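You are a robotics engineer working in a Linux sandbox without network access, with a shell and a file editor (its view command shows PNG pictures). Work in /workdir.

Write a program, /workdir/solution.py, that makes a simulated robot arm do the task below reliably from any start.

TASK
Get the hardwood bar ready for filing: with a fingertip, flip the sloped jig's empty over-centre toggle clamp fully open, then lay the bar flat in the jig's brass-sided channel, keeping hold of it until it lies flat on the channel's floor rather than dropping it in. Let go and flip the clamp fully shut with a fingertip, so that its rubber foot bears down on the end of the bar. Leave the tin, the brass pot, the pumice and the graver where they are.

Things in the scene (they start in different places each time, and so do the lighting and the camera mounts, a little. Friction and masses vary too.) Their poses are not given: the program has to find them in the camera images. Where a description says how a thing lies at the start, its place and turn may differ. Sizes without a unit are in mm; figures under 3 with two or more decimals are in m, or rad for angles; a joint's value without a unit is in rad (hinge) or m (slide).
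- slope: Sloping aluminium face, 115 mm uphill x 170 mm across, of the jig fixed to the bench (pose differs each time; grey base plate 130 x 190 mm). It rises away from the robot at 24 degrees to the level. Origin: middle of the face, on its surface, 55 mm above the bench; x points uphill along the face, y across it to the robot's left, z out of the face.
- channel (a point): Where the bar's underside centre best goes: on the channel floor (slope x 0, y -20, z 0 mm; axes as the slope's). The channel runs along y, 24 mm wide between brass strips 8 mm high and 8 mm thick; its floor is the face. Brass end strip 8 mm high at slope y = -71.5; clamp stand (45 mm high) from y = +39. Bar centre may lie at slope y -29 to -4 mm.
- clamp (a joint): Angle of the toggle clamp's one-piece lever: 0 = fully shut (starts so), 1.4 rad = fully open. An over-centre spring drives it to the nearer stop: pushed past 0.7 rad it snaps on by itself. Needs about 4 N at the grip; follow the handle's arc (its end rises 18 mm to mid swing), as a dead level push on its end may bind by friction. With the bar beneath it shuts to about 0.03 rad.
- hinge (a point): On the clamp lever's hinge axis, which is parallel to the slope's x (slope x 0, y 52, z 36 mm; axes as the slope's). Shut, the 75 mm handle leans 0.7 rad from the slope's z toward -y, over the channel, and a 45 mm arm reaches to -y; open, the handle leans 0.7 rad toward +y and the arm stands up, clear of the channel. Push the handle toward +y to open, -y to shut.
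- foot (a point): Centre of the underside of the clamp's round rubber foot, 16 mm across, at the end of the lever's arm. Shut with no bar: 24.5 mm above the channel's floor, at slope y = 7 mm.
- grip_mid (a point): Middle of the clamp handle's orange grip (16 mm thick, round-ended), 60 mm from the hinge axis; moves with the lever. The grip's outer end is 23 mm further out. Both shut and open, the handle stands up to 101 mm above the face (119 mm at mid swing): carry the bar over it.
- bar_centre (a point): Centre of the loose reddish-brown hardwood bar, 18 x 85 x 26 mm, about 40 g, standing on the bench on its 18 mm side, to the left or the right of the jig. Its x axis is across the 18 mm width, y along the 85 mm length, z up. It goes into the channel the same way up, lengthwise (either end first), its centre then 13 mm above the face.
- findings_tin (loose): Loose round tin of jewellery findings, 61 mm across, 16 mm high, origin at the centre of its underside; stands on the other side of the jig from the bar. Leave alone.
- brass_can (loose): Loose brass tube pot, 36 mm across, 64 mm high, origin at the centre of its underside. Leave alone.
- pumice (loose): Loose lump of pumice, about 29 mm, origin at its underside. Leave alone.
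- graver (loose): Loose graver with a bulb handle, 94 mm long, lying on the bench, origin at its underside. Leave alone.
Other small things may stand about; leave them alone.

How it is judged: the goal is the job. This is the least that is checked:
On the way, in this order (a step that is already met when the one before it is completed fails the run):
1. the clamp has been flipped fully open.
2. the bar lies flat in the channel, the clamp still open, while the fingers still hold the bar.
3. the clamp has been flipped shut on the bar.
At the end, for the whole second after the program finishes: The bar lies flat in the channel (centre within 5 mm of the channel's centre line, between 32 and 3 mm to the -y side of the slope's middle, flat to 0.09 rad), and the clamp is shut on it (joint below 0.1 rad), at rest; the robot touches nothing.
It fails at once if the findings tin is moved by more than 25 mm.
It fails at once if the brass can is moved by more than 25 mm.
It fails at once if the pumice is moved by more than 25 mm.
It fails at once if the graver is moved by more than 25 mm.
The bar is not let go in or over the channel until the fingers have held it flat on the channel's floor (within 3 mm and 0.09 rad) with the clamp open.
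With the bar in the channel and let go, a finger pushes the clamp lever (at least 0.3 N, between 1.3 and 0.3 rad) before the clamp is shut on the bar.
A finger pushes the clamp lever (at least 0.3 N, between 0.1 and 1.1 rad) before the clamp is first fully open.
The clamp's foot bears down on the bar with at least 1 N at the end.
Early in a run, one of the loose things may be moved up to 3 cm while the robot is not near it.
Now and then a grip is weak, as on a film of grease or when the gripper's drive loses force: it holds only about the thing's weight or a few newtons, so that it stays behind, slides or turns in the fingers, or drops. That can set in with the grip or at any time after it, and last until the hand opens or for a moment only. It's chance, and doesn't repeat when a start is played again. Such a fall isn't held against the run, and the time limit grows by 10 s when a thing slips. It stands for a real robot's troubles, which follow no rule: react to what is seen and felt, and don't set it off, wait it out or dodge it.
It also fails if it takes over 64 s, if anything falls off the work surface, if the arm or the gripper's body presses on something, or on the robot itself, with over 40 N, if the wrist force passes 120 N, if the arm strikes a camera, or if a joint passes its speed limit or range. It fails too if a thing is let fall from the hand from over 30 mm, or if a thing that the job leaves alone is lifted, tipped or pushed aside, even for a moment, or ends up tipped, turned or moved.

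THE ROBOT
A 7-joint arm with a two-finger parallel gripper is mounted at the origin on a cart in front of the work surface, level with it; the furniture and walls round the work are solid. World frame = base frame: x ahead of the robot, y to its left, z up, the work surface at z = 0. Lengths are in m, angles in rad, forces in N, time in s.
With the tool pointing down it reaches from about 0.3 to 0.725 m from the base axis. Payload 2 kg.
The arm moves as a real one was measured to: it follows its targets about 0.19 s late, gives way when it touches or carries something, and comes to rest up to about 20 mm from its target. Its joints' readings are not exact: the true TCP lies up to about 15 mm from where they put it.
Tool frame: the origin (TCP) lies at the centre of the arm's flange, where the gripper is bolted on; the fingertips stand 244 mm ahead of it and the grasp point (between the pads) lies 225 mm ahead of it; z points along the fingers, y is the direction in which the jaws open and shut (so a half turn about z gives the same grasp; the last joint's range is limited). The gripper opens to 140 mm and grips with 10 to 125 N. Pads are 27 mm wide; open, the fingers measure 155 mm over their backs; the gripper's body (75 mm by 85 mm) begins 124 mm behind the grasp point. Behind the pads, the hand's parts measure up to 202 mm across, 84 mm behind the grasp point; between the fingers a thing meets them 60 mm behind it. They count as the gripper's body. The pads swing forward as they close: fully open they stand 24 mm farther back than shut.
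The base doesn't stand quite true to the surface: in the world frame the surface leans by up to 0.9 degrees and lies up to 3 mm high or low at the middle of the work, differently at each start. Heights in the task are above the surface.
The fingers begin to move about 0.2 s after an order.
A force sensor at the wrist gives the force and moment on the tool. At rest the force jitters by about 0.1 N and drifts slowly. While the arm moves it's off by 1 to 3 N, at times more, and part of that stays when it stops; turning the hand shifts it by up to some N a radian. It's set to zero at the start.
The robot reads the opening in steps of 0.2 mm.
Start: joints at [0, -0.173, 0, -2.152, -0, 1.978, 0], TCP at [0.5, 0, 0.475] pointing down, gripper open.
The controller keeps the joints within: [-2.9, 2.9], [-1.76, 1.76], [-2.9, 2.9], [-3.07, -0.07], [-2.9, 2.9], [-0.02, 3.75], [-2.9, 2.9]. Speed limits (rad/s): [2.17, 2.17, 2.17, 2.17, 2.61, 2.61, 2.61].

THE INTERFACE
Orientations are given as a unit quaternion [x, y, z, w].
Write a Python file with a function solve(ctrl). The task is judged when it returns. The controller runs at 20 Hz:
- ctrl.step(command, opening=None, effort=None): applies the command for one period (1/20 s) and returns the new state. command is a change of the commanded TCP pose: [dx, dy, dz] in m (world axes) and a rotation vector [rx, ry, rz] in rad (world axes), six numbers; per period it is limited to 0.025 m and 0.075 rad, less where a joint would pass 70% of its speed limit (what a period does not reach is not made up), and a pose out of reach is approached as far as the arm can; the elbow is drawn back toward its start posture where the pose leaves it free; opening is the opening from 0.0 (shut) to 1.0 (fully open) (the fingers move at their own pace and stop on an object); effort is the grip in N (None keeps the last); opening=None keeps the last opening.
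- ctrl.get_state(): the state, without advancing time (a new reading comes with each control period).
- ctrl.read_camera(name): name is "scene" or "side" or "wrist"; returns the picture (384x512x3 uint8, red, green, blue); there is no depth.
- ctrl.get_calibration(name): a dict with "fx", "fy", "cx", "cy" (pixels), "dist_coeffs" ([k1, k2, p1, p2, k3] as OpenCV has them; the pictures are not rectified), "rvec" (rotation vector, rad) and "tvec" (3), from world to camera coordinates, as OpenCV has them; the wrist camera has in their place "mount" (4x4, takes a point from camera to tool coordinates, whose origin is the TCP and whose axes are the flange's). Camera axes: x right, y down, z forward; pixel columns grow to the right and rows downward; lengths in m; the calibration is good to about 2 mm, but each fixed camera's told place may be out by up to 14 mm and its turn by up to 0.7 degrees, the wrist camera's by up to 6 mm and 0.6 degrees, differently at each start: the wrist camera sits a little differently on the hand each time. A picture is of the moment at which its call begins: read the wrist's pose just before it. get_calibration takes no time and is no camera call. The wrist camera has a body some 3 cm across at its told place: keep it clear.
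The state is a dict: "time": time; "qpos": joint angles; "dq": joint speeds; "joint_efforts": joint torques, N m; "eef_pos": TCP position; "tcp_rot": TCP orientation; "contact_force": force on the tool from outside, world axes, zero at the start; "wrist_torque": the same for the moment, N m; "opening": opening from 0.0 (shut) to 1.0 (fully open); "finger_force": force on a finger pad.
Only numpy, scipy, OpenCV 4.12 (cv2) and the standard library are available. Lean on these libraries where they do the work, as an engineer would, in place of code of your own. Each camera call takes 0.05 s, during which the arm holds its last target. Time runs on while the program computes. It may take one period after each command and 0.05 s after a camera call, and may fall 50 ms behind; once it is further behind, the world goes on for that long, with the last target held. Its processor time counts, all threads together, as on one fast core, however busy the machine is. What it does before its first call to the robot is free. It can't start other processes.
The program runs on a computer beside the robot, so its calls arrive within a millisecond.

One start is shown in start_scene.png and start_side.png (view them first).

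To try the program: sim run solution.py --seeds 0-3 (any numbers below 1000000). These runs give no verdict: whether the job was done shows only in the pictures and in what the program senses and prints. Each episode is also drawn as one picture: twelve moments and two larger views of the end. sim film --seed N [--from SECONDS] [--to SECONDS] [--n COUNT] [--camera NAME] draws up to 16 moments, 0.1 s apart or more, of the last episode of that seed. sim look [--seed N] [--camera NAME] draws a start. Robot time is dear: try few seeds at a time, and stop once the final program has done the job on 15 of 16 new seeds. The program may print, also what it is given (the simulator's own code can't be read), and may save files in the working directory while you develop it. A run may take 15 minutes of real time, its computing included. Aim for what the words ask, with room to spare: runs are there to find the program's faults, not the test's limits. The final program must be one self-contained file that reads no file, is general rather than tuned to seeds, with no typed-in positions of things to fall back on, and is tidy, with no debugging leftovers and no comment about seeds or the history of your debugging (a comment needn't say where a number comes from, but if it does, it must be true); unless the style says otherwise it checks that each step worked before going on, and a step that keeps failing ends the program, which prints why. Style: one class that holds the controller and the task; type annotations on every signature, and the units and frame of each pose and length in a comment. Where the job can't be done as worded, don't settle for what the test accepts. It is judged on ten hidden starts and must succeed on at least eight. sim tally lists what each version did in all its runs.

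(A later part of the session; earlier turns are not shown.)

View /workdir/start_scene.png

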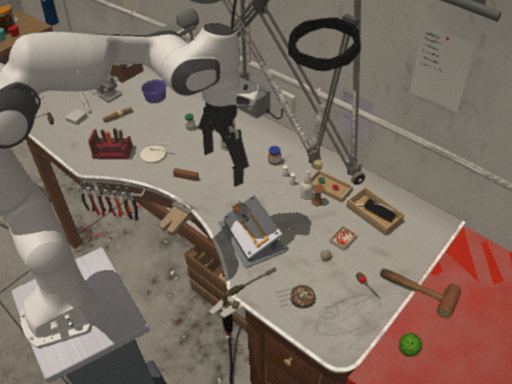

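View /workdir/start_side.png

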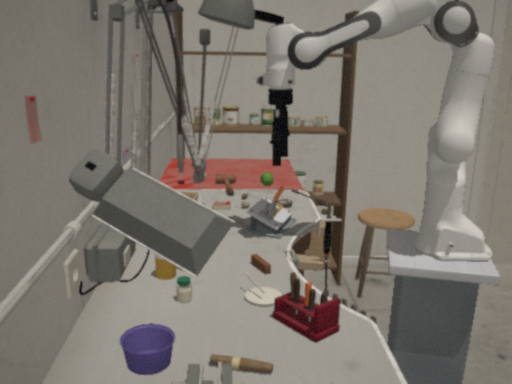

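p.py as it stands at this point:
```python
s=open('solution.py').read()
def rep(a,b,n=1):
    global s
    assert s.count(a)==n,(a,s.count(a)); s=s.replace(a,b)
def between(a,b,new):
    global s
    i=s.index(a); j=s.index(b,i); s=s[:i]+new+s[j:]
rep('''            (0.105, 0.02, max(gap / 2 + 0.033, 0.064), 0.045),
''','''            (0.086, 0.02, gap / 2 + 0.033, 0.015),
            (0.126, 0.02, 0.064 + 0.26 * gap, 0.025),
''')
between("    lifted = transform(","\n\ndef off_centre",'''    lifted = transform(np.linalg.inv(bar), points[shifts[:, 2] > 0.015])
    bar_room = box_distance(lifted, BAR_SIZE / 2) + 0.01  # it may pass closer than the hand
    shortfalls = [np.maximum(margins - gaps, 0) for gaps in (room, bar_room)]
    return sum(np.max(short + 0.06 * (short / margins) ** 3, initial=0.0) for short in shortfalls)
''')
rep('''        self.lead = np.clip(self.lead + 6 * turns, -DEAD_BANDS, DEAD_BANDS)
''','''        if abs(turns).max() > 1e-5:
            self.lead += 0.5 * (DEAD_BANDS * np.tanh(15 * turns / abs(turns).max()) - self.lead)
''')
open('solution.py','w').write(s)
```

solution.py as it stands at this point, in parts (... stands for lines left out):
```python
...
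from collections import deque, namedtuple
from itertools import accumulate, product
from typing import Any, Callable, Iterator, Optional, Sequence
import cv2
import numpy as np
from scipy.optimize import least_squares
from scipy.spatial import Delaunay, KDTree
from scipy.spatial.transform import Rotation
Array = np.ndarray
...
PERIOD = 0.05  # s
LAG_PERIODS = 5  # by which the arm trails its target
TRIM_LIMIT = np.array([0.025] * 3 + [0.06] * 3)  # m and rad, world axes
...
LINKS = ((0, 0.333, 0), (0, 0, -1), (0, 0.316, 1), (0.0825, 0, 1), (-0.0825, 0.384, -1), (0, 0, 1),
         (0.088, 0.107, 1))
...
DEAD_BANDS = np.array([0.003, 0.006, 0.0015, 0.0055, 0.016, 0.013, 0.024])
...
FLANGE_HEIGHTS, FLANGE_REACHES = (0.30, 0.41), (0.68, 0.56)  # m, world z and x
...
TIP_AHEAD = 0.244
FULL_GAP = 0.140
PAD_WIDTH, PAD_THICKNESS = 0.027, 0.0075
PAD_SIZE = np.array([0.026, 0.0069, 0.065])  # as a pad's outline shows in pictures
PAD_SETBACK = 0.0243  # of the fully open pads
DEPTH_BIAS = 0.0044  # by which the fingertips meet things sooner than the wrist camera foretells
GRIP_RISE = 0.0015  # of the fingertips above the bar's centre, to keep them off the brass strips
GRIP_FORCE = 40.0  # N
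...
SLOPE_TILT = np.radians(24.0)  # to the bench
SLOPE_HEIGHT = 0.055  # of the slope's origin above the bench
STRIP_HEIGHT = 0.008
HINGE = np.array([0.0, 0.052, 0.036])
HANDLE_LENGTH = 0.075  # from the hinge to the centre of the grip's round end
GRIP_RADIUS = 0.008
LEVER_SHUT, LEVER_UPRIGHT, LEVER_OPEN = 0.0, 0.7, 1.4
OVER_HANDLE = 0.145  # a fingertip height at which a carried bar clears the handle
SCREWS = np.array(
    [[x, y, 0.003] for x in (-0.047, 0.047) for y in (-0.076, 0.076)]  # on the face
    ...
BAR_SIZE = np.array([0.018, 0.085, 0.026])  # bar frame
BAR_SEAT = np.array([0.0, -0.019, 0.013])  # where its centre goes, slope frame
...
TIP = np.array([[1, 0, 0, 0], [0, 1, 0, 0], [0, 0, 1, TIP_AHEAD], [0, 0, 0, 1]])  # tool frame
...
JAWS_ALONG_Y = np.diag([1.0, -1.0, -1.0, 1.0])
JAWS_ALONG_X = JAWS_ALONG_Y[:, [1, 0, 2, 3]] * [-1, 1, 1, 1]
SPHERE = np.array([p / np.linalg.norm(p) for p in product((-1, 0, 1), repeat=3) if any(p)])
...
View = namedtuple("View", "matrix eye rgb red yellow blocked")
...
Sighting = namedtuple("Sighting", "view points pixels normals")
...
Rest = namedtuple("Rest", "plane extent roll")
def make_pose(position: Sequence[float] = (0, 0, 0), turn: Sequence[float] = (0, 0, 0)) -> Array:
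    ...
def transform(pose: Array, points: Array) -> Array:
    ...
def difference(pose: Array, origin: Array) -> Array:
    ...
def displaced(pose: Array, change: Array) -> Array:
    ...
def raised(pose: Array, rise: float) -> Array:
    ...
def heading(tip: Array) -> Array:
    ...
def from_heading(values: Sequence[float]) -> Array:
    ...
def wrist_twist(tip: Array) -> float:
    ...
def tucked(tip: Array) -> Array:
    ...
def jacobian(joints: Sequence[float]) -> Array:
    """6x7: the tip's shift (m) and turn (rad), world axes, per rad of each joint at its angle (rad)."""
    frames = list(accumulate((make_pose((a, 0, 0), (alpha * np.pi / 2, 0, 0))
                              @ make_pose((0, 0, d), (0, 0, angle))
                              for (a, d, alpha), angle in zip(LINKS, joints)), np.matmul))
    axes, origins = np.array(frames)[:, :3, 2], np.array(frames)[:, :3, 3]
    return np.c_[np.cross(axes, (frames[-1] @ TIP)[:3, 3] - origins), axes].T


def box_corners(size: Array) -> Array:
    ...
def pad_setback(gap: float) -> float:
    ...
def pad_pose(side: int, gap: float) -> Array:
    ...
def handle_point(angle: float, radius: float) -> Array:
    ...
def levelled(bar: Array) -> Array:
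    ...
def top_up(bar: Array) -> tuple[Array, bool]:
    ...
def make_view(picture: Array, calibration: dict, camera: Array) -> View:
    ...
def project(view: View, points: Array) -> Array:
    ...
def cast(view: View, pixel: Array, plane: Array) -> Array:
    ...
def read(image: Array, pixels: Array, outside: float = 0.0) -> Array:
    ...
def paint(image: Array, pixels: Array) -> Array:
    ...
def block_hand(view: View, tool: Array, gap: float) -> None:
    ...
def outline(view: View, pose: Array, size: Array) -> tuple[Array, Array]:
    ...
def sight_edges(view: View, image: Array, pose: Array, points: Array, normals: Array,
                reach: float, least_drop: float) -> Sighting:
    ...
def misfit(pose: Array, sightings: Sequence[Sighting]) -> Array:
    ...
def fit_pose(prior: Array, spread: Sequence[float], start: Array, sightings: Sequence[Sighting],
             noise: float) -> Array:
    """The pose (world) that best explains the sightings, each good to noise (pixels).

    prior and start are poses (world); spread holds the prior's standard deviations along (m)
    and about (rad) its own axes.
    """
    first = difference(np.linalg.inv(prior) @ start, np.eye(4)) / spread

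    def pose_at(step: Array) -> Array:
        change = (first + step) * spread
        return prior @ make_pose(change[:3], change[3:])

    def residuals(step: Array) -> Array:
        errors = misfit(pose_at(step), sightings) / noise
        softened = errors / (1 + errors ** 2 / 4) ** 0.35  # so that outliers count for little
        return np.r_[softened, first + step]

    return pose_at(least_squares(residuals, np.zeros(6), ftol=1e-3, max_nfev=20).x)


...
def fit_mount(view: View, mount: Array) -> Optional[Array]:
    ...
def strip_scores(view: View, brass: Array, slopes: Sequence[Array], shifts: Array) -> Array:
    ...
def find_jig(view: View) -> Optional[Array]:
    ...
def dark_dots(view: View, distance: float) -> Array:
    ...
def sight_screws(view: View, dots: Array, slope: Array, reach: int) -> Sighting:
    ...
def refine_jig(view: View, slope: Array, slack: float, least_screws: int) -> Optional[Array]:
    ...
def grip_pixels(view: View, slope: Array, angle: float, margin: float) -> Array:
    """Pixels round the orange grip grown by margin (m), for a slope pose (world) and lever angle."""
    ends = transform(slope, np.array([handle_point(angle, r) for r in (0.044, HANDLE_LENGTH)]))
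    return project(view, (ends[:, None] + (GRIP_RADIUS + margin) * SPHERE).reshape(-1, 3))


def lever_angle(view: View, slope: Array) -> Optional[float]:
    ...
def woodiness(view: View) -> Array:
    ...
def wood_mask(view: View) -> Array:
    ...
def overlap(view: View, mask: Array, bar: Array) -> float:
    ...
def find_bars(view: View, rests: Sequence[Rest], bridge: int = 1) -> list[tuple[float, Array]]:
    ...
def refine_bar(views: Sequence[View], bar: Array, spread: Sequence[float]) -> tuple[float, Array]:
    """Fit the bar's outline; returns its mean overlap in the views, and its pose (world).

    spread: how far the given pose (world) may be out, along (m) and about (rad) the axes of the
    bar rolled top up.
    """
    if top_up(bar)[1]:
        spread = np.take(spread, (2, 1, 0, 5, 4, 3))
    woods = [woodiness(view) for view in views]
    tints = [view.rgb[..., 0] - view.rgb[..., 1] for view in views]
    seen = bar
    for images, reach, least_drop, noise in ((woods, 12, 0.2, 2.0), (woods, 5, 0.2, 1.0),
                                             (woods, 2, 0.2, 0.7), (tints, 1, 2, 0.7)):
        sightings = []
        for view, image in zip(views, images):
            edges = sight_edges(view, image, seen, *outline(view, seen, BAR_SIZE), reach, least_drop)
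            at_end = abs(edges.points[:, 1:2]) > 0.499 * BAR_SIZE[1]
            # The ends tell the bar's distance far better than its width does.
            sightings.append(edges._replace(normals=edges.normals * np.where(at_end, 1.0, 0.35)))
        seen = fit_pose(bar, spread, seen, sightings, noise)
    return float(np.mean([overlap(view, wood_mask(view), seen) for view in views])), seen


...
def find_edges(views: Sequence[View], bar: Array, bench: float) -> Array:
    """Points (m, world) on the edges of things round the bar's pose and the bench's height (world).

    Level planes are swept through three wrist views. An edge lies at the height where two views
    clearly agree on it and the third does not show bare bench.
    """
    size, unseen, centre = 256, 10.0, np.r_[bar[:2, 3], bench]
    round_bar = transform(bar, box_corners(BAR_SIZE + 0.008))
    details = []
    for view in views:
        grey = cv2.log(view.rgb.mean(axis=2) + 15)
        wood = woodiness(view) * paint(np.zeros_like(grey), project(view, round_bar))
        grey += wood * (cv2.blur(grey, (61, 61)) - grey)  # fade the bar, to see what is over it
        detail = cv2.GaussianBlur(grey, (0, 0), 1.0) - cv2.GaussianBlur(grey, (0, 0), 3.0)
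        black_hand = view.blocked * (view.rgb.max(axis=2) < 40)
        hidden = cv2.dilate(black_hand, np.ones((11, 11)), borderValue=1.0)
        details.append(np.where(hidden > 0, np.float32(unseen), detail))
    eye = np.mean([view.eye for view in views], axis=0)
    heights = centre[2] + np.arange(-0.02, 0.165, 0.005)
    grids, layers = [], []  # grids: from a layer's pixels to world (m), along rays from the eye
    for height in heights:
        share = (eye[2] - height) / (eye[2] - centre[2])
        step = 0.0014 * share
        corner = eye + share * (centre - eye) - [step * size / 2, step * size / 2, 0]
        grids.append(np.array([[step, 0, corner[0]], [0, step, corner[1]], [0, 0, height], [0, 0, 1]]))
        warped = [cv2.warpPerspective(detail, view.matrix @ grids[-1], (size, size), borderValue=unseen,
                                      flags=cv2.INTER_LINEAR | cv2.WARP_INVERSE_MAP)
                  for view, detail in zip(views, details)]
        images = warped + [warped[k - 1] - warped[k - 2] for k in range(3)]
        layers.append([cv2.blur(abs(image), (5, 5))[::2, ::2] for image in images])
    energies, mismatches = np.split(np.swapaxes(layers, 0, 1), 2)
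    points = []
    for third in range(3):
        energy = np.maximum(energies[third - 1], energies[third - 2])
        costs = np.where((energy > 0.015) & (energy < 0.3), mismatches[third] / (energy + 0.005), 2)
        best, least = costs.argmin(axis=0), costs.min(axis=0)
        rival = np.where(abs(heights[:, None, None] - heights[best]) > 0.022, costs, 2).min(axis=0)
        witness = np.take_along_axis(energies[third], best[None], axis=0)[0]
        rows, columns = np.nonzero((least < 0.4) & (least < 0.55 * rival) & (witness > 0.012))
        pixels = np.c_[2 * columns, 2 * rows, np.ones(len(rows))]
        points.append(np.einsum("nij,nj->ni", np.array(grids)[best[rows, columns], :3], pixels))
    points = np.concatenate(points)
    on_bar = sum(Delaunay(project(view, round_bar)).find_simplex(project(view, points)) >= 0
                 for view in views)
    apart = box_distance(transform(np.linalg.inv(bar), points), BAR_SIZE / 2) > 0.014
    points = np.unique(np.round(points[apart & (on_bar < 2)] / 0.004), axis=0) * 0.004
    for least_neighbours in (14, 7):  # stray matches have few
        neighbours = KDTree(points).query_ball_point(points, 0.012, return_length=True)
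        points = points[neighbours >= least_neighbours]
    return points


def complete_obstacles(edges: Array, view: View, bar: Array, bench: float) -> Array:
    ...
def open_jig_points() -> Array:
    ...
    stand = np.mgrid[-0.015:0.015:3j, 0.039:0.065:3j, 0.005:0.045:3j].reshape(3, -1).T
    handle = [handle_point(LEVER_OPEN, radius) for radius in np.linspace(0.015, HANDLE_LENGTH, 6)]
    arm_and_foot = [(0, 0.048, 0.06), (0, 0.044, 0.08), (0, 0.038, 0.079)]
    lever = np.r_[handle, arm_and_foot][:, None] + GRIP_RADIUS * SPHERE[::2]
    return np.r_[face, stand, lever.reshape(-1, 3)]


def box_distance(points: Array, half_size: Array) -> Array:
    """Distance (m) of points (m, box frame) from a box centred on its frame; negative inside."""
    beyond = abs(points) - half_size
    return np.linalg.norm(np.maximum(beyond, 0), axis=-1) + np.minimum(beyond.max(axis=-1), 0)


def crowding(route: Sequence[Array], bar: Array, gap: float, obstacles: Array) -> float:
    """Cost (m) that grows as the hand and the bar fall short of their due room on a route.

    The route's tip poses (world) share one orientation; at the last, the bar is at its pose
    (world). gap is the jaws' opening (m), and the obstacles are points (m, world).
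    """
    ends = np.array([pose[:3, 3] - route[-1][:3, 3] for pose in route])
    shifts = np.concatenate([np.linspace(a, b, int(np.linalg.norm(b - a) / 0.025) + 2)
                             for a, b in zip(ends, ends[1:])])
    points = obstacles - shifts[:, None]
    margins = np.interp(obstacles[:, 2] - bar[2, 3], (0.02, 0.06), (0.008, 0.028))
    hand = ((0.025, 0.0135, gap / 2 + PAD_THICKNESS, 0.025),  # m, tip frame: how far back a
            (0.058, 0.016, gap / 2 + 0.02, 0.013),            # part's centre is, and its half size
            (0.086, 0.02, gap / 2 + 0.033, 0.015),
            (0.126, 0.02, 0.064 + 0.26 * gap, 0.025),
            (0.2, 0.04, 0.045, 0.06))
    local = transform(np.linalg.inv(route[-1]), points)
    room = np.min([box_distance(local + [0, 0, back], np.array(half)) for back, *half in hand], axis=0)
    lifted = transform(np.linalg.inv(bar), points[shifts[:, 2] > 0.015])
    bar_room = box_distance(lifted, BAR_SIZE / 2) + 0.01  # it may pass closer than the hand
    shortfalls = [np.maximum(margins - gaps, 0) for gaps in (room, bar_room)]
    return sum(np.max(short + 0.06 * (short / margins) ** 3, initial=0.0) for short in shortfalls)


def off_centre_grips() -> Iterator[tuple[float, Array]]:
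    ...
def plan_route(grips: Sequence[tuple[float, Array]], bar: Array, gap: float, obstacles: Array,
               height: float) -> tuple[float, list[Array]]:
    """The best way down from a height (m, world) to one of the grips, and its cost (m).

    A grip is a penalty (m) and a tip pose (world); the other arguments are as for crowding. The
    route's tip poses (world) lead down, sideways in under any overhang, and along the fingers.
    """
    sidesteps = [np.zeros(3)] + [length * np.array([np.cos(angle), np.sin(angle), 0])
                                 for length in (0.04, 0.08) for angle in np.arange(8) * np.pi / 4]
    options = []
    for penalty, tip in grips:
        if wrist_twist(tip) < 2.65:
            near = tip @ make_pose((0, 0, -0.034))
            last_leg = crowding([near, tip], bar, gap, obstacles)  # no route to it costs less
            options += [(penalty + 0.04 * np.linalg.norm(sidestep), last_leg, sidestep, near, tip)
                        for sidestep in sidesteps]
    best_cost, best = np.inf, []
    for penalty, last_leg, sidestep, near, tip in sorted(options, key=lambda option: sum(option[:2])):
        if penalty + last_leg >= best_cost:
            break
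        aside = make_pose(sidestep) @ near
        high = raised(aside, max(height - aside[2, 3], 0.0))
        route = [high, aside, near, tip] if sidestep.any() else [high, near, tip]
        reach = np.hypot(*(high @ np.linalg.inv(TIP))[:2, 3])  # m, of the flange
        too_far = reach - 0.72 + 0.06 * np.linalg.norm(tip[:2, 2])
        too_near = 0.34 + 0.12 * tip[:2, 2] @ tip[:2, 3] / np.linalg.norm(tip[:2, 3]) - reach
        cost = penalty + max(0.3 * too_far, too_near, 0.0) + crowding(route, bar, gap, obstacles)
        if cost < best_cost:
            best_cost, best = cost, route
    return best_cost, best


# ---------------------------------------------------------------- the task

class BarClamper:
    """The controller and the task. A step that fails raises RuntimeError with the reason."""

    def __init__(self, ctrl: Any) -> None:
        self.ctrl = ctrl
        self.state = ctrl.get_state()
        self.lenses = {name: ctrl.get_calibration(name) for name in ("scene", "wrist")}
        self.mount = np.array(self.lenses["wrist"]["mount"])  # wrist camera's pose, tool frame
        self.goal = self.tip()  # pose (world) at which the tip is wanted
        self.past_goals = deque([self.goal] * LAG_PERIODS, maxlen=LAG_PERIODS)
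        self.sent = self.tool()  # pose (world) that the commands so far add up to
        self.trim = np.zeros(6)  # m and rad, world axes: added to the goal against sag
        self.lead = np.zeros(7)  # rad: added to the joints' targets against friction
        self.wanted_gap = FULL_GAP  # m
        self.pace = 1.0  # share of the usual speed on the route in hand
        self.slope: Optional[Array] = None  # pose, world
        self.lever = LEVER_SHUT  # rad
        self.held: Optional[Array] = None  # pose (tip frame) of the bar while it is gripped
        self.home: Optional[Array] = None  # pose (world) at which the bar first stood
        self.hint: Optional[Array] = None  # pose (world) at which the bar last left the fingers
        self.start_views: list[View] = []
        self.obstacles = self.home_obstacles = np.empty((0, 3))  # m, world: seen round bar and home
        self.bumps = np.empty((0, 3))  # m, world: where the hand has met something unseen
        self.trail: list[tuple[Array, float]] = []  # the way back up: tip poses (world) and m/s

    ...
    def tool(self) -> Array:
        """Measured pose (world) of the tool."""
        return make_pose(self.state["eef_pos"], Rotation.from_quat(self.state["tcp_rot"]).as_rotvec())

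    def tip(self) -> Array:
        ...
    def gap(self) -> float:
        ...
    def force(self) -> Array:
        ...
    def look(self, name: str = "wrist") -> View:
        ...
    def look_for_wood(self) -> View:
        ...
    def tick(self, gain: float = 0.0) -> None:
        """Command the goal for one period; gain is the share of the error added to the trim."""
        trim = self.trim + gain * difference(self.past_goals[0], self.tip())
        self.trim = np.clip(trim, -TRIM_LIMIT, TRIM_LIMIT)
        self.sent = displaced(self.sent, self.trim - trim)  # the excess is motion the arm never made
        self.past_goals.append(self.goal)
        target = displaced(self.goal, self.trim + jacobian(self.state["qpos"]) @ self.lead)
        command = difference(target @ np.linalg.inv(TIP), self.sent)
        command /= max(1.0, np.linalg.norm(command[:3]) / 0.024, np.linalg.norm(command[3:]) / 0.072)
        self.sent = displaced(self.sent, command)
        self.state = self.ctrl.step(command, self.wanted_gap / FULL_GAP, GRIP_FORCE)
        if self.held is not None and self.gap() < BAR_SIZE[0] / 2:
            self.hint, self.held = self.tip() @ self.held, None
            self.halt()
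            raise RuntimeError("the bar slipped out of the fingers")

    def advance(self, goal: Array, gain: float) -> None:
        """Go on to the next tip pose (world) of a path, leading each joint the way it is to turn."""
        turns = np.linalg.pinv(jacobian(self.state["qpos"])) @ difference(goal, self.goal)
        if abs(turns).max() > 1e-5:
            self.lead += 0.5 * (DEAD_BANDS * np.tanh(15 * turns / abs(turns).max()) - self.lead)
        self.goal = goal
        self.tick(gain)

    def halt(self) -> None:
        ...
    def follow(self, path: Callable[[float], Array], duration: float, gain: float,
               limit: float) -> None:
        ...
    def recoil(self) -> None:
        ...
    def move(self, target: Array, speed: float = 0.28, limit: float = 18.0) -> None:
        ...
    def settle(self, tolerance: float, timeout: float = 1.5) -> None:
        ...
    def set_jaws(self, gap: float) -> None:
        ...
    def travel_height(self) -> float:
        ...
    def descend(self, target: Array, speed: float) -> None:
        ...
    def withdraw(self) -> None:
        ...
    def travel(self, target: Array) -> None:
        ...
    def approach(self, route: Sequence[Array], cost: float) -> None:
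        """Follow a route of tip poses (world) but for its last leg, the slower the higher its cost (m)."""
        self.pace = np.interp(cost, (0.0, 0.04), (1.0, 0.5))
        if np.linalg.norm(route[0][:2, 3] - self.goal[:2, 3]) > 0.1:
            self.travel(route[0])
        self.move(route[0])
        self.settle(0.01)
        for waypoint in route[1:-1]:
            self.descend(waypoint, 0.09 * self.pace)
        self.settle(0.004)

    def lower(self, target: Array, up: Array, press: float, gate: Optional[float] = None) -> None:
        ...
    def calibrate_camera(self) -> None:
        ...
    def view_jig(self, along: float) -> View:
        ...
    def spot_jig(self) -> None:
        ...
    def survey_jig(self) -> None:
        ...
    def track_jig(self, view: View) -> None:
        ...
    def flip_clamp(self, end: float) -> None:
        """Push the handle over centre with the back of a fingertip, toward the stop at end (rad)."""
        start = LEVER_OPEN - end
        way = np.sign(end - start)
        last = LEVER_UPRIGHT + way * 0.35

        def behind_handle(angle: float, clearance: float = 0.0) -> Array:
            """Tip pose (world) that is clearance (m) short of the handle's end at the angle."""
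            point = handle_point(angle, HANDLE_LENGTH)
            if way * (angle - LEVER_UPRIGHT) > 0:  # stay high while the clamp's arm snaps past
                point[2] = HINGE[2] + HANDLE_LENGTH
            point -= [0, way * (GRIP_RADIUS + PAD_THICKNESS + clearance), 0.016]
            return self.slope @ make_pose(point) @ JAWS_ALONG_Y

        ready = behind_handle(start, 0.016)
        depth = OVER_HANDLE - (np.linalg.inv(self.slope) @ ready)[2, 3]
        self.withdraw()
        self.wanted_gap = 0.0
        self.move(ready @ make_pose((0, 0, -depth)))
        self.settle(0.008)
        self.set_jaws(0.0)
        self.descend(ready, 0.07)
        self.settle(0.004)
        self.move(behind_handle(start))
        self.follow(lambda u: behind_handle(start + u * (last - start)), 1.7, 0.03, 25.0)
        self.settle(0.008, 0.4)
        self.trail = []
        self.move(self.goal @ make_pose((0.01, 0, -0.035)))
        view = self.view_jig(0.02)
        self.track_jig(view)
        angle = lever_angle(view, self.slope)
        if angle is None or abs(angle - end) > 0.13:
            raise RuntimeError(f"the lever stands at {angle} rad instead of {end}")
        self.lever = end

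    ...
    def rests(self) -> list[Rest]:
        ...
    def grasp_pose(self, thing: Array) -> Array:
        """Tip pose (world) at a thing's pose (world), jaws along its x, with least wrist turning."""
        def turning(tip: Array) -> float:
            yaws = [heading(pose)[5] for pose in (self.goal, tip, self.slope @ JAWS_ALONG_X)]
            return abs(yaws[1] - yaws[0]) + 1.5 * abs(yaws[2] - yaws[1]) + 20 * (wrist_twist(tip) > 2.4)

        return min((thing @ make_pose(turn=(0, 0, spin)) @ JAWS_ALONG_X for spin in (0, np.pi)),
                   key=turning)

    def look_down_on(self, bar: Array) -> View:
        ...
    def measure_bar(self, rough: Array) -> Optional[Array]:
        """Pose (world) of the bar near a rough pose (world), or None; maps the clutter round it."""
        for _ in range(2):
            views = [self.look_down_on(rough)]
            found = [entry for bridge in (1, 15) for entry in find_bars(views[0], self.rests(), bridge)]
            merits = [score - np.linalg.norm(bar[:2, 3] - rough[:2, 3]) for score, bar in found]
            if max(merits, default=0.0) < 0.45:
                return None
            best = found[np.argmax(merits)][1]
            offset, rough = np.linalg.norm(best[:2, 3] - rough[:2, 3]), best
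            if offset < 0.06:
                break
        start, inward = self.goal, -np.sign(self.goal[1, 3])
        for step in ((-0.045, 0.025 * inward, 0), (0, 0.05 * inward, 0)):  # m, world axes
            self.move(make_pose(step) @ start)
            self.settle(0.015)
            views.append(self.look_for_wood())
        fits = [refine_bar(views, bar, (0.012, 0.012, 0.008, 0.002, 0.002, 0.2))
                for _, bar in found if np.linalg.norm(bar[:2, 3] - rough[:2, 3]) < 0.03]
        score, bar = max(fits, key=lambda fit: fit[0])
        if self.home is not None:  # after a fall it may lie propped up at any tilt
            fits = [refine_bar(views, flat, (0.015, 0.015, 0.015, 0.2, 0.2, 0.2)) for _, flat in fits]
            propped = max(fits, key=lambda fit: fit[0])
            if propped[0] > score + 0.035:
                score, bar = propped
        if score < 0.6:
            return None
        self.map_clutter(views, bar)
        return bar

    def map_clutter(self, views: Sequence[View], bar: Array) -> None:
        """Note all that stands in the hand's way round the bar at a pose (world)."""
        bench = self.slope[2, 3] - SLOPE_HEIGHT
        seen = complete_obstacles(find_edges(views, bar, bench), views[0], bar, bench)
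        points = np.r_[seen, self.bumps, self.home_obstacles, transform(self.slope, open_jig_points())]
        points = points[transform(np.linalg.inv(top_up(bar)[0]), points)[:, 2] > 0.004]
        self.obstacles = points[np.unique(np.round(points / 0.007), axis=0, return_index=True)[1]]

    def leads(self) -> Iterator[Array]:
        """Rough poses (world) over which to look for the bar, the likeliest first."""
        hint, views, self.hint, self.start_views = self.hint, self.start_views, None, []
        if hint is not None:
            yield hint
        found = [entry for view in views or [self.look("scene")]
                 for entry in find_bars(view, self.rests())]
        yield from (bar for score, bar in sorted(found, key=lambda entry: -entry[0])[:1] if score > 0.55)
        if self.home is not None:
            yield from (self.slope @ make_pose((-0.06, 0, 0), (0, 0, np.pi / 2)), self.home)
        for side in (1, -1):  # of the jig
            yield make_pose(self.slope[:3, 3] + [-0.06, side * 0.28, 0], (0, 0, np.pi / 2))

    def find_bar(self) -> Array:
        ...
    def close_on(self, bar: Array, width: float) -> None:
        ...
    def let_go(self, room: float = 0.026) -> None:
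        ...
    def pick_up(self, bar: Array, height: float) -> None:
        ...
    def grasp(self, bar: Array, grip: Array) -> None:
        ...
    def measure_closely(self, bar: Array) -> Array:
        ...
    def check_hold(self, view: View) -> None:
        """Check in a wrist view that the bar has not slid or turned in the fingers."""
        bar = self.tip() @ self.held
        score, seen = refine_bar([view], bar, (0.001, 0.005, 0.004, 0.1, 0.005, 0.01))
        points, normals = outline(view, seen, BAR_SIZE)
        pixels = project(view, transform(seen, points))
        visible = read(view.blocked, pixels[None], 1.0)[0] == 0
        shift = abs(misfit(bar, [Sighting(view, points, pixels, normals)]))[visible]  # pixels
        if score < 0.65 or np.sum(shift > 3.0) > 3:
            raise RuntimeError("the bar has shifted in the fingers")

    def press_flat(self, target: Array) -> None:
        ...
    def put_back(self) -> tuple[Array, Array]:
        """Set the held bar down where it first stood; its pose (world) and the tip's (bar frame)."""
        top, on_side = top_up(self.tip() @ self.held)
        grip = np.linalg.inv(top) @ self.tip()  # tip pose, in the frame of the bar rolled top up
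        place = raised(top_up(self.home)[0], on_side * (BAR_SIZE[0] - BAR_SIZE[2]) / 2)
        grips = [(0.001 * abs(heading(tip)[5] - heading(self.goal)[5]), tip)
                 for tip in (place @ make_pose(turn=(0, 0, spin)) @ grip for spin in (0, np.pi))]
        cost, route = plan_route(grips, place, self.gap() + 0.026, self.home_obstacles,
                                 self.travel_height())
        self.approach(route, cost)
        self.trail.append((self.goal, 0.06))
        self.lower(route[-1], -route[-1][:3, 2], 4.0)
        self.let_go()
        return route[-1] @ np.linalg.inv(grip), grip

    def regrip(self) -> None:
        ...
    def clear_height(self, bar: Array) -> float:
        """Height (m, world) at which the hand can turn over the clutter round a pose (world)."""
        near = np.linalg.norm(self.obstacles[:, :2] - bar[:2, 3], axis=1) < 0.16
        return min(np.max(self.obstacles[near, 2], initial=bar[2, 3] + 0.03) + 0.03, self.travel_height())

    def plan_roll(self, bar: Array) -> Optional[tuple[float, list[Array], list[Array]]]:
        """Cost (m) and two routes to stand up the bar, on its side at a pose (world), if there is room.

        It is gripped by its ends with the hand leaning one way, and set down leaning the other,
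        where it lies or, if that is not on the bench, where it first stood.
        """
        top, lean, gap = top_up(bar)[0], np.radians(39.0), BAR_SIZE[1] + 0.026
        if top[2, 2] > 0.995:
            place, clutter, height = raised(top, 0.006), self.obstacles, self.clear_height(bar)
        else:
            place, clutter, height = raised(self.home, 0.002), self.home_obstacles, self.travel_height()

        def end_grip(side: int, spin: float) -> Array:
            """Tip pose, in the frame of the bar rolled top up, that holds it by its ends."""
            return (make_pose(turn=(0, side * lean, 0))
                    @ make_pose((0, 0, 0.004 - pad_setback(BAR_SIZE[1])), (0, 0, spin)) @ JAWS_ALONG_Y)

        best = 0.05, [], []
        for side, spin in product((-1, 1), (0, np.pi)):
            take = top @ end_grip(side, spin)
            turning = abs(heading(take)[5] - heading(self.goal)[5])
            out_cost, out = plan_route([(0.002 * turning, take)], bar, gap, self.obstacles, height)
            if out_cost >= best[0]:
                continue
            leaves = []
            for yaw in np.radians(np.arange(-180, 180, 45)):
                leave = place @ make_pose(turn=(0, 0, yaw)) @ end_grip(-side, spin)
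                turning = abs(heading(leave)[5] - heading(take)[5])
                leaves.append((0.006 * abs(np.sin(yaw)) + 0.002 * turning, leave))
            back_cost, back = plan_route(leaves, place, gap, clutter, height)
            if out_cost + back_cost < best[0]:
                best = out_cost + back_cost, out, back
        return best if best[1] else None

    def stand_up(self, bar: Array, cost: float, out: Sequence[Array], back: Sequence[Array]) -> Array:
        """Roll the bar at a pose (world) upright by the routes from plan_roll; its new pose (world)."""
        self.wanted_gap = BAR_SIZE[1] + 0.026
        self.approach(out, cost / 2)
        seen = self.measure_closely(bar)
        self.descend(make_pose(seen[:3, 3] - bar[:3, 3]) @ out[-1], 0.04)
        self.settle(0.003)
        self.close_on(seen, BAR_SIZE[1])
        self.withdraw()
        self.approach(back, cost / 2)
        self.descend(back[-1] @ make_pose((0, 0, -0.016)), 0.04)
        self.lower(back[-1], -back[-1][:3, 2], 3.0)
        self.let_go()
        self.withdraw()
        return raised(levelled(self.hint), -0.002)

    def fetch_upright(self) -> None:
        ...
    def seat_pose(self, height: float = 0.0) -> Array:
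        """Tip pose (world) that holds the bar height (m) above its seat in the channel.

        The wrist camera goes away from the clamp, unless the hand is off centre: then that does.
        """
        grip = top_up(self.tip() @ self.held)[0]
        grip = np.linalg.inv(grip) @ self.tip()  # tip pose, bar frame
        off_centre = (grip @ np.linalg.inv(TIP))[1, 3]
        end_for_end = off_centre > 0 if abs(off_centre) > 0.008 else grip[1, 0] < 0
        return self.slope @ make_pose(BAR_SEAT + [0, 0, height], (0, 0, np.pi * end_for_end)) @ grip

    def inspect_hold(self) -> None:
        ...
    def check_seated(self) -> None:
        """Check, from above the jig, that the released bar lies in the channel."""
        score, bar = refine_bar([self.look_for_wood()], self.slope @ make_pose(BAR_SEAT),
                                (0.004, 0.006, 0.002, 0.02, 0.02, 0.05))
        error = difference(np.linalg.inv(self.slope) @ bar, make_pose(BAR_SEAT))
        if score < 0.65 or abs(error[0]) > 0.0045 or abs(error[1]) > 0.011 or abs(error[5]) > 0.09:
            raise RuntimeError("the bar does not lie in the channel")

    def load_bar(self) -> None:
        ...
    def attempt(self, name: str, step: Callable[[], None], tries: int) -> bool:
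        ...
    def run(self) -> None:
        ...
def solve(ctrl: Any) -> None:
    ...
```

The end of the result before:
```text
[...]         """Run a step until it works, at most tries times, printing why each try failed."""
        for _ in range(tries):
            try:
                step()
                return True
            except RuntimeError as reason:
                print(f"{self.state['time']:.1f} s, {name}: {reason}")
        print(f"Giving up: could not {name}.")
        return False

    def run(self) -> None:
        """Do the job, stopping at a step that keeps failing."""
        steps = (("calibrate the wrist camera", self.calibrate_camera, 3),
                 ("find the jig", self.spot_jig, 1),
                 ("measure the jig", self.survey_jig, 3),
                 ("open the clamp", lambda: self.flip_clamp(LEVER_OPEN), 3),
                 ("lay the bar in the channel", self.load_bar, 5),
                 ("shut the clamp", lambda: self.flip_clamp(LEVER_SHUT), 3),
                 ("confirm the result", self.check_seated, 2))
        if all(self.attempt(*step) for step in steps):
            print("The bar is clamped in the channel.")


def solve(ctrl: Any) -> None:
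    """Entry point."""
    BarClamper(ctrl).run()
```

```bash
cd /workdir && cat > p.py <<'EOF'
s=open('solution.py').read()
def rep(a,b,n=1):
    global s
    assert s.count(a)==n,(a,s.count(a)); s=s.replace(a,b)
rep("6x7: the tip's shift (m) and turn (rad), world axes, per rad of each joint at its angle (rad).","6x7: the tip's shift (m) and turn (rad), world axes, per rad at the joint angles (rad).")
rep("Pixels round the orange grip grown by margin (m), for a slope pose (world) and lever angle.","Pixels round the grip grown by margin (m), for a slope pose (world) and its angle (rad).")
rep('''            edges = sight_edges(view, image, seen, *outline(view, seen, BAR_SIZE), reach, least_drop)
''','''            points, normals = outline(view, seen, BAR_SIZE)
            edges = sight_edges(view, image, seen, points, normals, reach, least_drop)
''')
rep('''        corner = eye + share * (centre - eye) - [step * size / 2, step * size / 2, 0]
        grids.append(np.array([[step, 0, corner[0]], [0, step, corner[1]], [0, 0, height], [0, 0, 1]]))
        warped = [cv2.warpPerspective(detail, view.matrix @ grids[-1], (size, size), borderValue=unseen,
                                      flags=cv2.INTER_LINEAR | cv2.WARP_INVERSE_MAP)
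''','''        x, y, _ = eye + share * (centre - eye) - step * size / 2
        grids.append(np.array([[step, 0, x], [0, step, y], [0, 0, height], [0, 0, 1]]))
        warped = [cv2.warpPerspective(detail, view.matrix @ grids[-1], (size, size),
                                      flags=cv2.INTER_LINEAR | cv2.WARP_INVERSE_MAP,
                                      borderValue=unseen)
''')
rep("np.min([box_distance(local + [0, 0, back], np.array(half)) for back, *half in hand], axis=0)","np.min([box_distance(local + [0, 0, back], half) for back, *half in hand], axis=0)")
rep("def box_distance(points: Array, half_size: Array)","def box_distance(points: Array, half_size: Sequence[float])")
rep('''    best_cost, best = np.inf, []
    for penalty, last_leg, sidestep, near, tip in sorted(options, key=lambda option: sum(option[:2])):
''','''    options.sort(key=lambda option: sum(option[:2]))
    best_cost, best = np.inf, []
    for penalty, last_leg, sidestep, near, tip in options:
''')
rep('''        return make_pose(self.state["eef_pos"], Rotation.from_quat(self.state["tcp_rot"]).as_rotvec())
''','''        turn = Rotation.from_quat(self.state["tcp_rot"]).as_rotvec()
        return make_pose(self.state["eef_pos"], turn)
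''')
rep("# the excess is motion the arm never made","# the arm never made the excess")
rep("command /= max(1.0, np.linalg.norm(command[:3]) / 0.024, np.linalg.norm(command[3:]) / 0.072)","command /= max(1.0, *np.linalg.norm(command.reshape(2, 3), axis=1) / (0.024, 0.072))")
rep("Go on to the next tip pose (world) of a path, leading each joint the way it is to turn.","Go on to a path's next tip pose (world), leading each joint the way it is to turn.")
rep("Follow a route of tip poses (world) but for its last leg, the slower the higher its cost (m).","Follow a route of tip poses (world) but for its last leg; a high cost (m) slows it.")
rep("Push the handle over centre with the back of a fingertip, toward the stop at end (rad).","Push the handle over centre with a fingertip's back, toward the stop at end (rad).")
rep("Tip pose (world) at a thing's pose (world), jaws along its x, with least wrist turning.","Tip pose (world) at a thing's pose (world), jaws along its x, with least turning.")
rep('''            return abs(yaws[1] - yaws[0]) + 1.5 * abs(yaws[2] - yaws[1]) + 20 * (wrist_twist(tip) > 2.4)
''','''            return abs(np.diff(yaws)) @ (1.0, 1.5) + 20 * (wrist_twist(tip) > 2.4)
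''')
rep('''        def turning(tip: Array) -> float:
''','''        def turning(tip: Array) -> float:
            """Weighted yaw (rad) from here to the tip pose (world) and on to the channel."""
''')
rep('''    def pose_at(step: Array) -> Array:
''','''    def pose_at(step: Array) -> Array:
        """The pose (world) a step from the start, in standard deviations."""
''')
rep('''    def residuals(step: Array) -> Array:
''','''    def residuals(step: Array) -> Array:
        """The sightings' and the prior's errors, in standard deviations."""
''')
rep('''            found = [entry for bridge in (1, 15) for entry in find_bars(views[0], self.rests(), bridge)]
''','''            found = find_bars(views[0], self.rests()) + find_bars(views[0], self.rests(), 15)
''')
rep('''            fits = [refine_bar(views, flat, (0.015, 0.015, 0.015, 0.2, 0.2, 0.2)) for _, flat in fits]
''','''            fits = [refine_bar(views, flat, [0.015] * 3 + [0.2] * 3) for _, flat in fits]
''')
rep('''        points = np.r_[seen, self.bumps, self.home_obstacles, transform(self.slope, open_jig_points())]
''','''        jig = transform(self.slope, open_jig_points())
        points = np.r_[seen, jig, self.bumps, self.home_obstacles]
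''')
rep('''        yield from (bar for score, bar in sorted(found, key=lambda entry: -entry[0])[:1] if score > 0.55)
''','''        score, bar = max(found, key=lambda entry: entry[0], default=(0.0, None))
        if score > 0.55:
            yield bar
''')
rep("Set the held bar down where it first stood; its pose (world) and the tip's (bar frame).","Set the bar down where it first stood; its pose (world) and the tip's (bar frame).")
rep('''        return min(np.max(self.obstacles[near, 2], initial=bar[2, 3] + 0.03) + 0.03, self.travel_height())
''','''        highest = np.max(self.obstacles[near, 2], initial=bar[2, 3] + 0.03)
        return min(highest + 0.03, self.travel_height())
''')
rep('''        """Cost (m) and two routes to stand up the bar, on its side at a pose (world), if there is room.

        It is gripped by its ends with the hand leaning one way, and set down leaning the other,
        where it lies or, if that is not on the bench, where it first stood.
''','''        """Cost (m) and two routes (tip poses, world) to stand up the bar, if there is room.

        The bar lies on its side at a pose (world). It is gripped by its ends with the hand leaning
        one way, and set down leaning the other, where it lies or, if that is not on the bench,
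        where it first stood.
''')
rep('''            place, clutter, height = raised(self.home, 0.002), self.home_obstacles, self.travel_height()
''','''            place, clutter = raised(self.home, 0.002), self.home_obstacles
            height = self.travel_height()
''')
rep('''            return (make_pose(turn=(0, side * lean, 0))
                    @ make_pose((0, 0, 0.004 - pad_setback(BAR_SIZE[1])), (0, 0, spin)) @ JAWS_ALONG_Y)
''','''            upright = make_pose((0, 0, 0.004 - pad_setback(BAR_SIZE[1])), (0, 0, spin))
            return make_pose(turn=(0, side * lean, 0)) @ upright @ JAWS_ALONG_Y
''')
rep('''        best = 0.05, [], []
''','''        best = 0.06, [], []  # no costlier plan will do
''')
rep('''    def stand_up(self, bar: Array, cost: float, out: Sequence[Array], back: Sequence[Array]) -> Array:
        """Roll the bar at a pose (world) upright by the routes from plan_roll; its new pose (world)."""
''','''    def stand_up(self, bar: Array, cost: float, out: list[Array], back: list[Array]) -> Array:
        """Roll the bar at a pose (world) upright as plan_roll planned; its new pose (world)."""
''')
rep("abs(error[0]) > 0.0045 or abs(error[1]) > 0.011","abs(error[0]) > 0.005 or abs(error[1]) > 0.011")
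rep('''        grip = top_up(self.tip() @ self.held)[0]
        grip = np.linalg.inv(grip) @ self.tip()  # tip pose, bar frame
''','''        grip = np.linalg.inv(top_up(self.tip() @ self.held)[0]) @ self.tip()  # tip pose, bar frame
''')
rep('''    def __init__(self, ctrl: Any) -> None:
''','''    def __init__(self, ctrl: Any) -> None:
        """Take the robot's controller; nothing moves yet."""
''')
open('solution.py','w').write(s)
EOF
python3 p.py; awk 'length>100{print FNR": "$0}' solution.py; python3 - <<'EOF'
import ast,re
s=open('/workdir/solution.py').read();t=ast.parse(s)
for n in ast.walk(t):
    if isinstance(n,ast.FunctionDef):
        if n.returns is None or any(a.annotation is None and a.arg!='self' for a in n.args.args): print('annot',n.name)
        if len(re.findall(r'\b%s\b'%n.name,s))<2: print('unused',n.name)
for n in t.body:
    for x in (getattr(n,'names',[]) or []):
        nm=x.asname or x.name
        if len(re.findall(r'\b%s\b'%nm,s))<2: print('imp',nm)
for nm in set(re.findall(r'\b[A-Z][A-Z_]{2,}\b',s)):
    if len(re.findall(r'\b%s\b'%nm,s))<2 and 'cv2.'+nm not in s: print('const',nm)
EOF
sed -n 1,80p solution.py; sim run solution.py --seeds 1000-1003
```

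```text
unused __init__
"""Open the jig's toggle clamp, lay the hardwood bar in its channel, and shut the clamp on it.

Units are m, rad, N and s; picture coordinates are pixels. A pose is a 4x4 matrix that takes
points from a thing's own frame to the frame named in the comment. Frames:
  world  the robot's base frame, as the joint readings give it
  tool   the flange's frame: z along the fingers, y the way the jaws move
  tip    the tool frame moved forward to the shut fingertips
  slope  the middle of the jig's face: x uphill, y along the channel, z out of the face
  bar    the bar's centre: x across its width, y along its length, z up its height

The wrist camera is first calibrated against the fingers. The jig and the bar are then measured
with it from close by, so that the errors of the joint readings largely cancel.
"""
from collections import deque, namedtuple
from itertools import accumulate, product
from typing import Any, Callable, Iterator, Optional, Sequence

import cv2
import numpy as np
from scipy.optimize import least_squares
from scipy.spatial import Delaunay, KDTree
from scipy.spatial.transform import Rotation

Array = np.ndarray

# The arm.
PERIOD = 0.05  # s
LAG_PERIODS = 5  # by which the arm trails its target
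TRIM_LIMIT = np.array([0.025] * 3 + [0.06] * 3)  # m and rad, world axes
# Modified Denavit-Hartenberg table: a (m), d (m), alpha (quarter turns).
LINKS = ((0, 0.333, 0), (0, 0, -1), (0, 0.316, 1), (0.0825, 0, 1), (-0.0825, 0.384, -1), (0, 0, 1),
         (0.088, 0.107, 1))
# How far (rad) each joint's target must lead it to overcome its friction.
DEAD_BANDS = np.array([0.003, 0.006, 0.0015, 0.0055, 0.016, 0.013, 0.024])
# Lamps hang over the back of the bench, so the higher the flange is, the less far it may go.
FLANGE_HEIGHTS, FLANGE_REACHES = (0.30, 0.41), (0.68, 0.56)  # m, world z and x

# The hand (m, tool frame).
TIP_AHEAD = 0.244
FULL_GAP = 0.140
PAD_WIDTH, PAD_THICKNESS = 0.027, 0.0075
PAD_SIZE = np.array([0.026, 0.0069, 0.065])  # as a pad's outline shows in pictures
PAD_SETBACK = 0.0243  # of the fully open pads
DEPTH_BIAS = 0.0044  # by which the fingertips meet things sooner than the wrist camera foretells
GRIP_RISE = 0.0015  # of the fingertips above the bar's centre, to keep them off the brass strips
GRIP_FORCE = 40.0  # N

# The jig (m and rad, slope frame unless noted).
SLOPE_TILT = np.radians(24.0)  # to the bench
SLOPE_HEIGHT = 0.055  # of the slope's origin above the bench
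STRIP_HEIGHT = 0.008
HINGE = np.array([0.0, 0.052, 0.036])
HANDLE_LENGTH = 0.075  # from the hinge to the centre of the grip's round end
GRIP_RADIUS = 0.008
LEVER_SHUT, LEVER_UPRIGHT, LEVER_OPEN = 0.0, 0.7, 1.4
OVER_HANDLE = 0.145  # a fingertip height at which a carried bar clears the handle
SCREWS = np.array(
    [[x, y, 0.003] for x in (-0.047, 0.047) for y in (-0.076, 0.076)]  # on the face
    + [[x, y, 0.0082] for x in (-0.0163, 0.0163) for y in (-0.0628, 0.0183)]  # on the strips
    + [[-0.0716, y, -0.0175] for y in (-0.0852, 0.0852)])  # on the base plate

# The bar (m).
BAR_SIZE = np.array([0.018, 0.085, 0.026])  # bar frame
BAR_SEAT = np.array([0.0, -0.019, 0.013])  # where its centre goes, slope frame

# Fixed poses and shapes.
TIP = np.array([[1, 0, 0, 0], [0, 1, 0, 0], [0, 0, 1, TIP_AHEAD], [0, 0, 0, 1]])  # tool frame
# The tip pointing down a thing's z axis, in that thing's frame: jaws along its y, or its x.
JAWS_ALONG_Y = np.diag([1.0, -1.0, -1.0, 1.0])
JAWS_ALONG_X = JAWS_ALONG_Y[:, [1, 0, 2, 3]] * [-1, 1, 1, 1]
SPHERE = np.array([p / np.linalg.norm(p) for p in product((-1, 0, 1), repeat=3) if any(p)])

# A rectified picture. matrix: 3x4, world (m) to pixels; eye: the camera's centre (m, world);
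# rgb: white-balanced; red, yellow: log(R/G), log(G/B); blocked: 1 where it is to be ignored.
View = namedtuple("View", "matrix eye rgb red yellow blocked")
# Points (m, a thing's own frame) that were seen at the pixels, measured along the unit normals.
Sighting = namedtuple("Sighting", "view points pixels normals")
# A way the bar may lie. plane: a pose (world) whose xy plane holds its centre; extent: how far
# (m) from the origin, along x and y; roll: its turn (rad) about its length.
Rest = namedtuple("Rest", "plane extent roll")
seed 1000: stopped at 15.94 s: the arm or the gripper's body pressed on something with over 40 N (arm wrist2 on magnifier_arm c5) (15.94 s, 0.97 s of it while the program computed)
  peaks (forces smoothed over 0.04 s; joint_speed as a share of its limit): {'wrist_N': 12.05, 'joint_speed': 0.63}
seed 1001: ran (51.36 s, 0.81 s of it while the program computed)
  peaks (forces smoothed over 0.04 s; joint_speed as a share of its limit): {'wrist_N': 14.52, 'joint_speed': 0.57}
  printed:
    21.1 s, lay the bar in the channel: the bar has shifted in the fingers
    The bar is clamped in the channel.
seed 1002: ran (79.88 s, 2.23 s of it while the program computed)
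  peaks (forces smoothed over 0.04 s; joint_speed as a share of its limit): {'wrist_N': 13.0, 'joint_speed': 0.71}
  printed:
    19.8 s, lay the bar in the channel: the bar slipped out of the fingers
    44.5 s, lay the bar in the channel: the bar has not reached the channel's floor
    The bar is clamped in the channel.
seed 1003: ran (36.96 s, 1.06 s of it while the program computed)
  peaks (forces smoothed over 0.04 s; joint_speed as a share of its limit): {'wrist_N': 13.75, 'joint_speed': 0.68}
  printed:
    The bar is clamped in the channel.
seed 1000 drawn, picture: /workdir/pics/film_48_1000.png
seed 1001 drawn, picture: /workdir/pics/film_48_1001.png
seed 1002 drawn, picture: /workdir/pics/film_48_1002.png
seed 1003 drawn, picture: /workdir/pics/film_48_1003.png
4 run
```

View /workdir/pics/film_48_1000.png

View /workdir/pics/film_48_1002.png

```bash
cd /workdir && sim tally | tail -2; cat probe3.py | head -40
```

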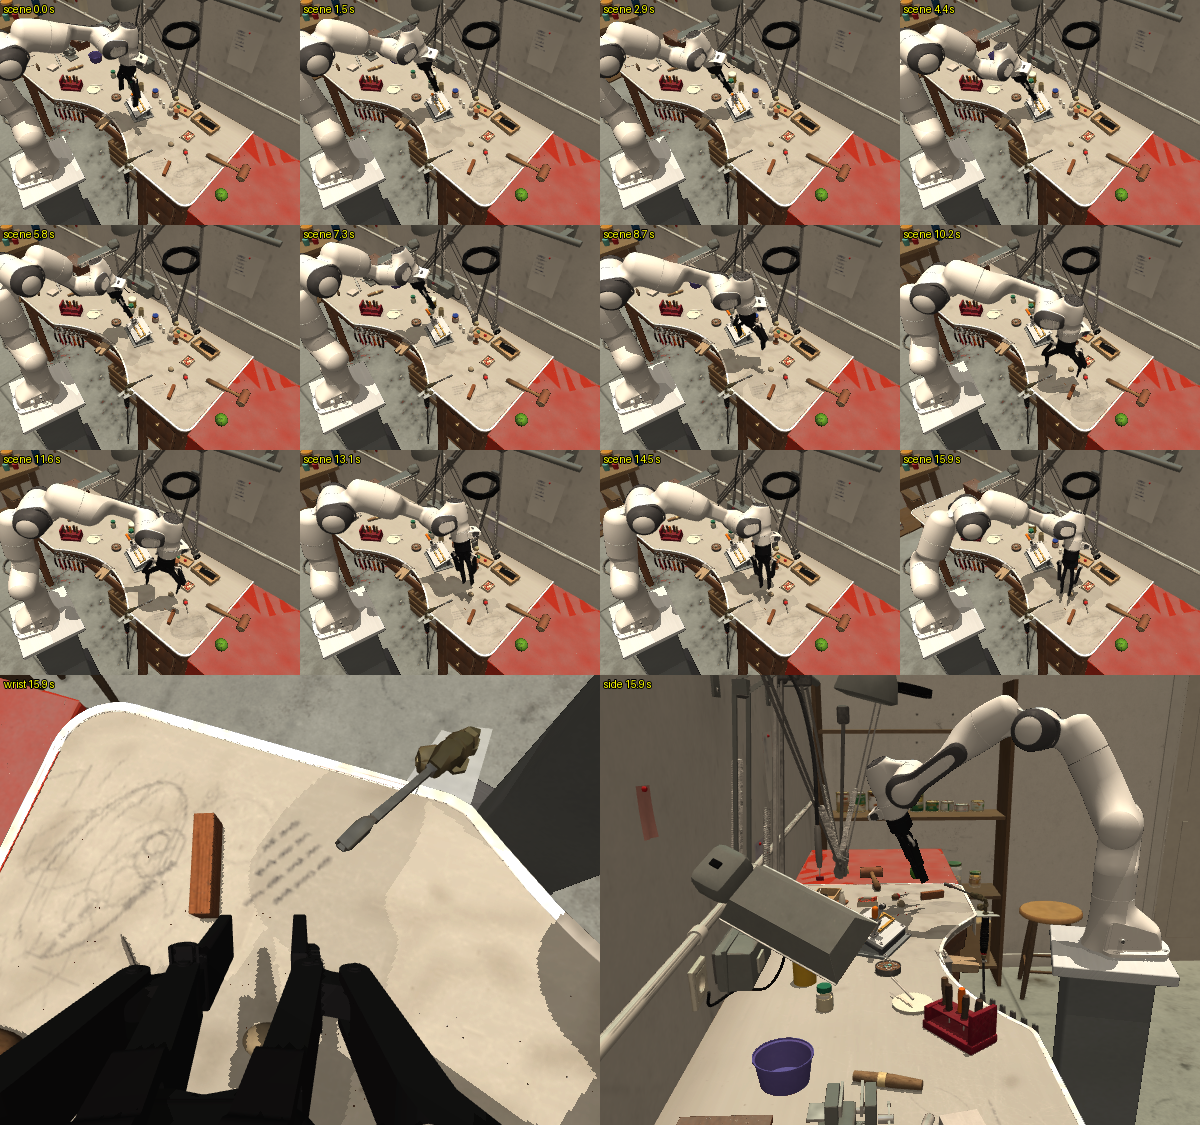

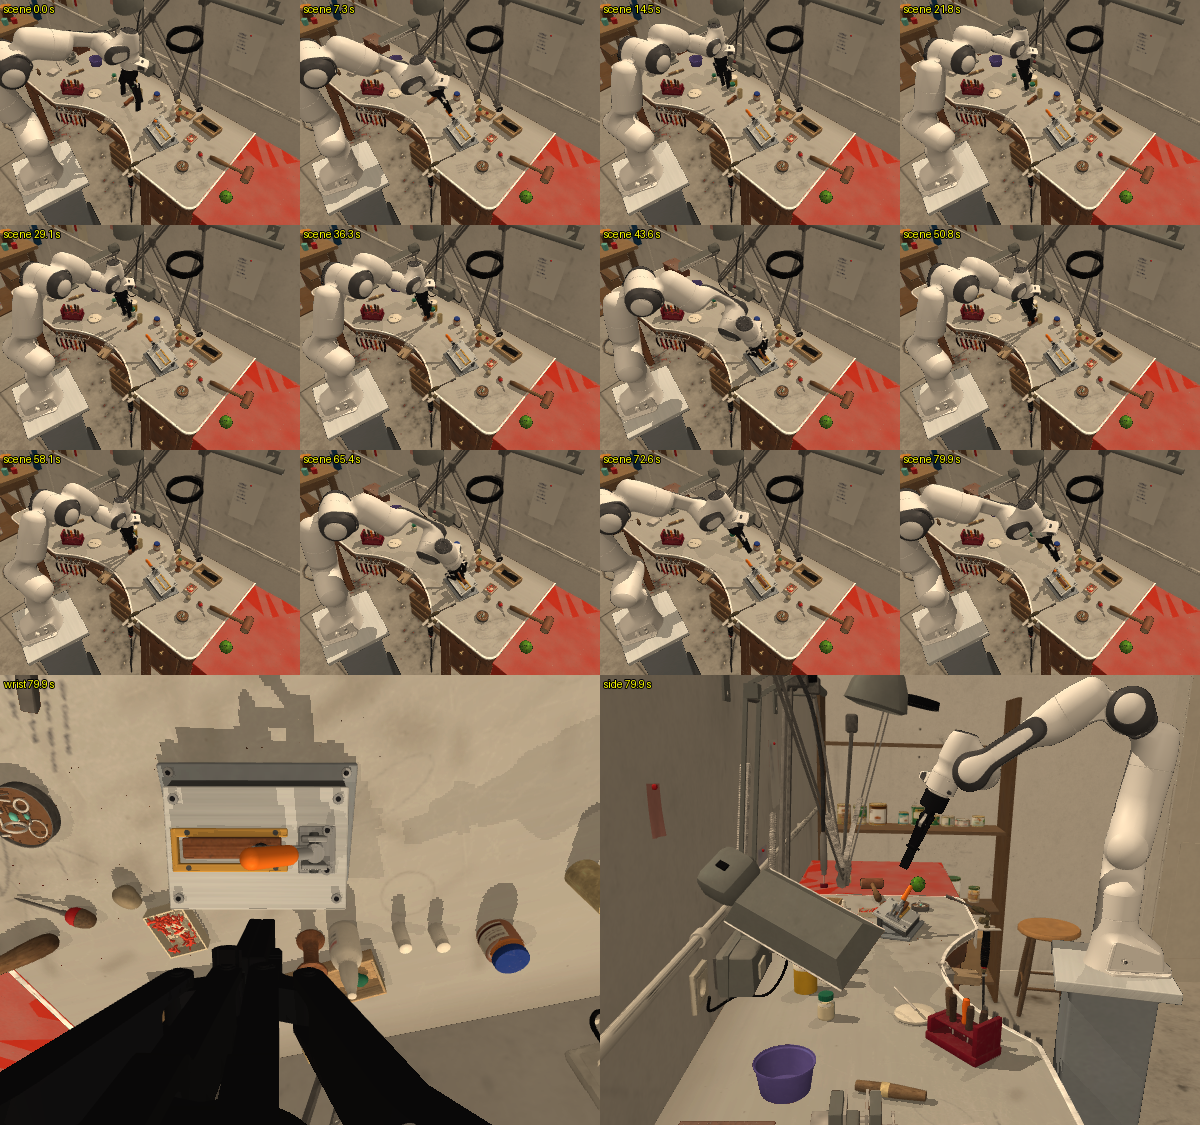

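```text
version 20, dev.py: 2 runs, on seeds 21,44; peak wrist force 14 N, highest fall 0 mm, largest shift of a thing to be left alone 0 mm
version 21, solution.py as it stands: 4 runs, on seeds 1000-1003; peak wrist force 14 N, highest fall 1 mm, largest shift of a thing to be left alone 0 mm
import numpy as np, pickle
from scipy.spatial.transform import Rotation as R
def solve(ctrl):
    cal={n:ctrl.get_calibration(n) for n in ('scene','side','wrist')};pics=[]
    def go(d,r,n):
        f=lambda u:u*u*(3-2*u)
        for i in range(n+8):
            k=f(min(1,(i+1)/n))-f(min(1,i/n)); ctrl.step(np.r_[np.array(d)*k,np.array(r)*k])
        s=ctrl.get_state();pics.append((s,ctrl.read_camera('wrist')));print(s['qpos'].round(2))
    go([-.14,0,.12],[0,-1.35,0],40)
    go([0,-.16,0],[0,0,0],20)
    go([0,.32,0],[0,0,0],30)
    pickle.dump((cal,pics),open('d/lamps.pkl','wb'))
```

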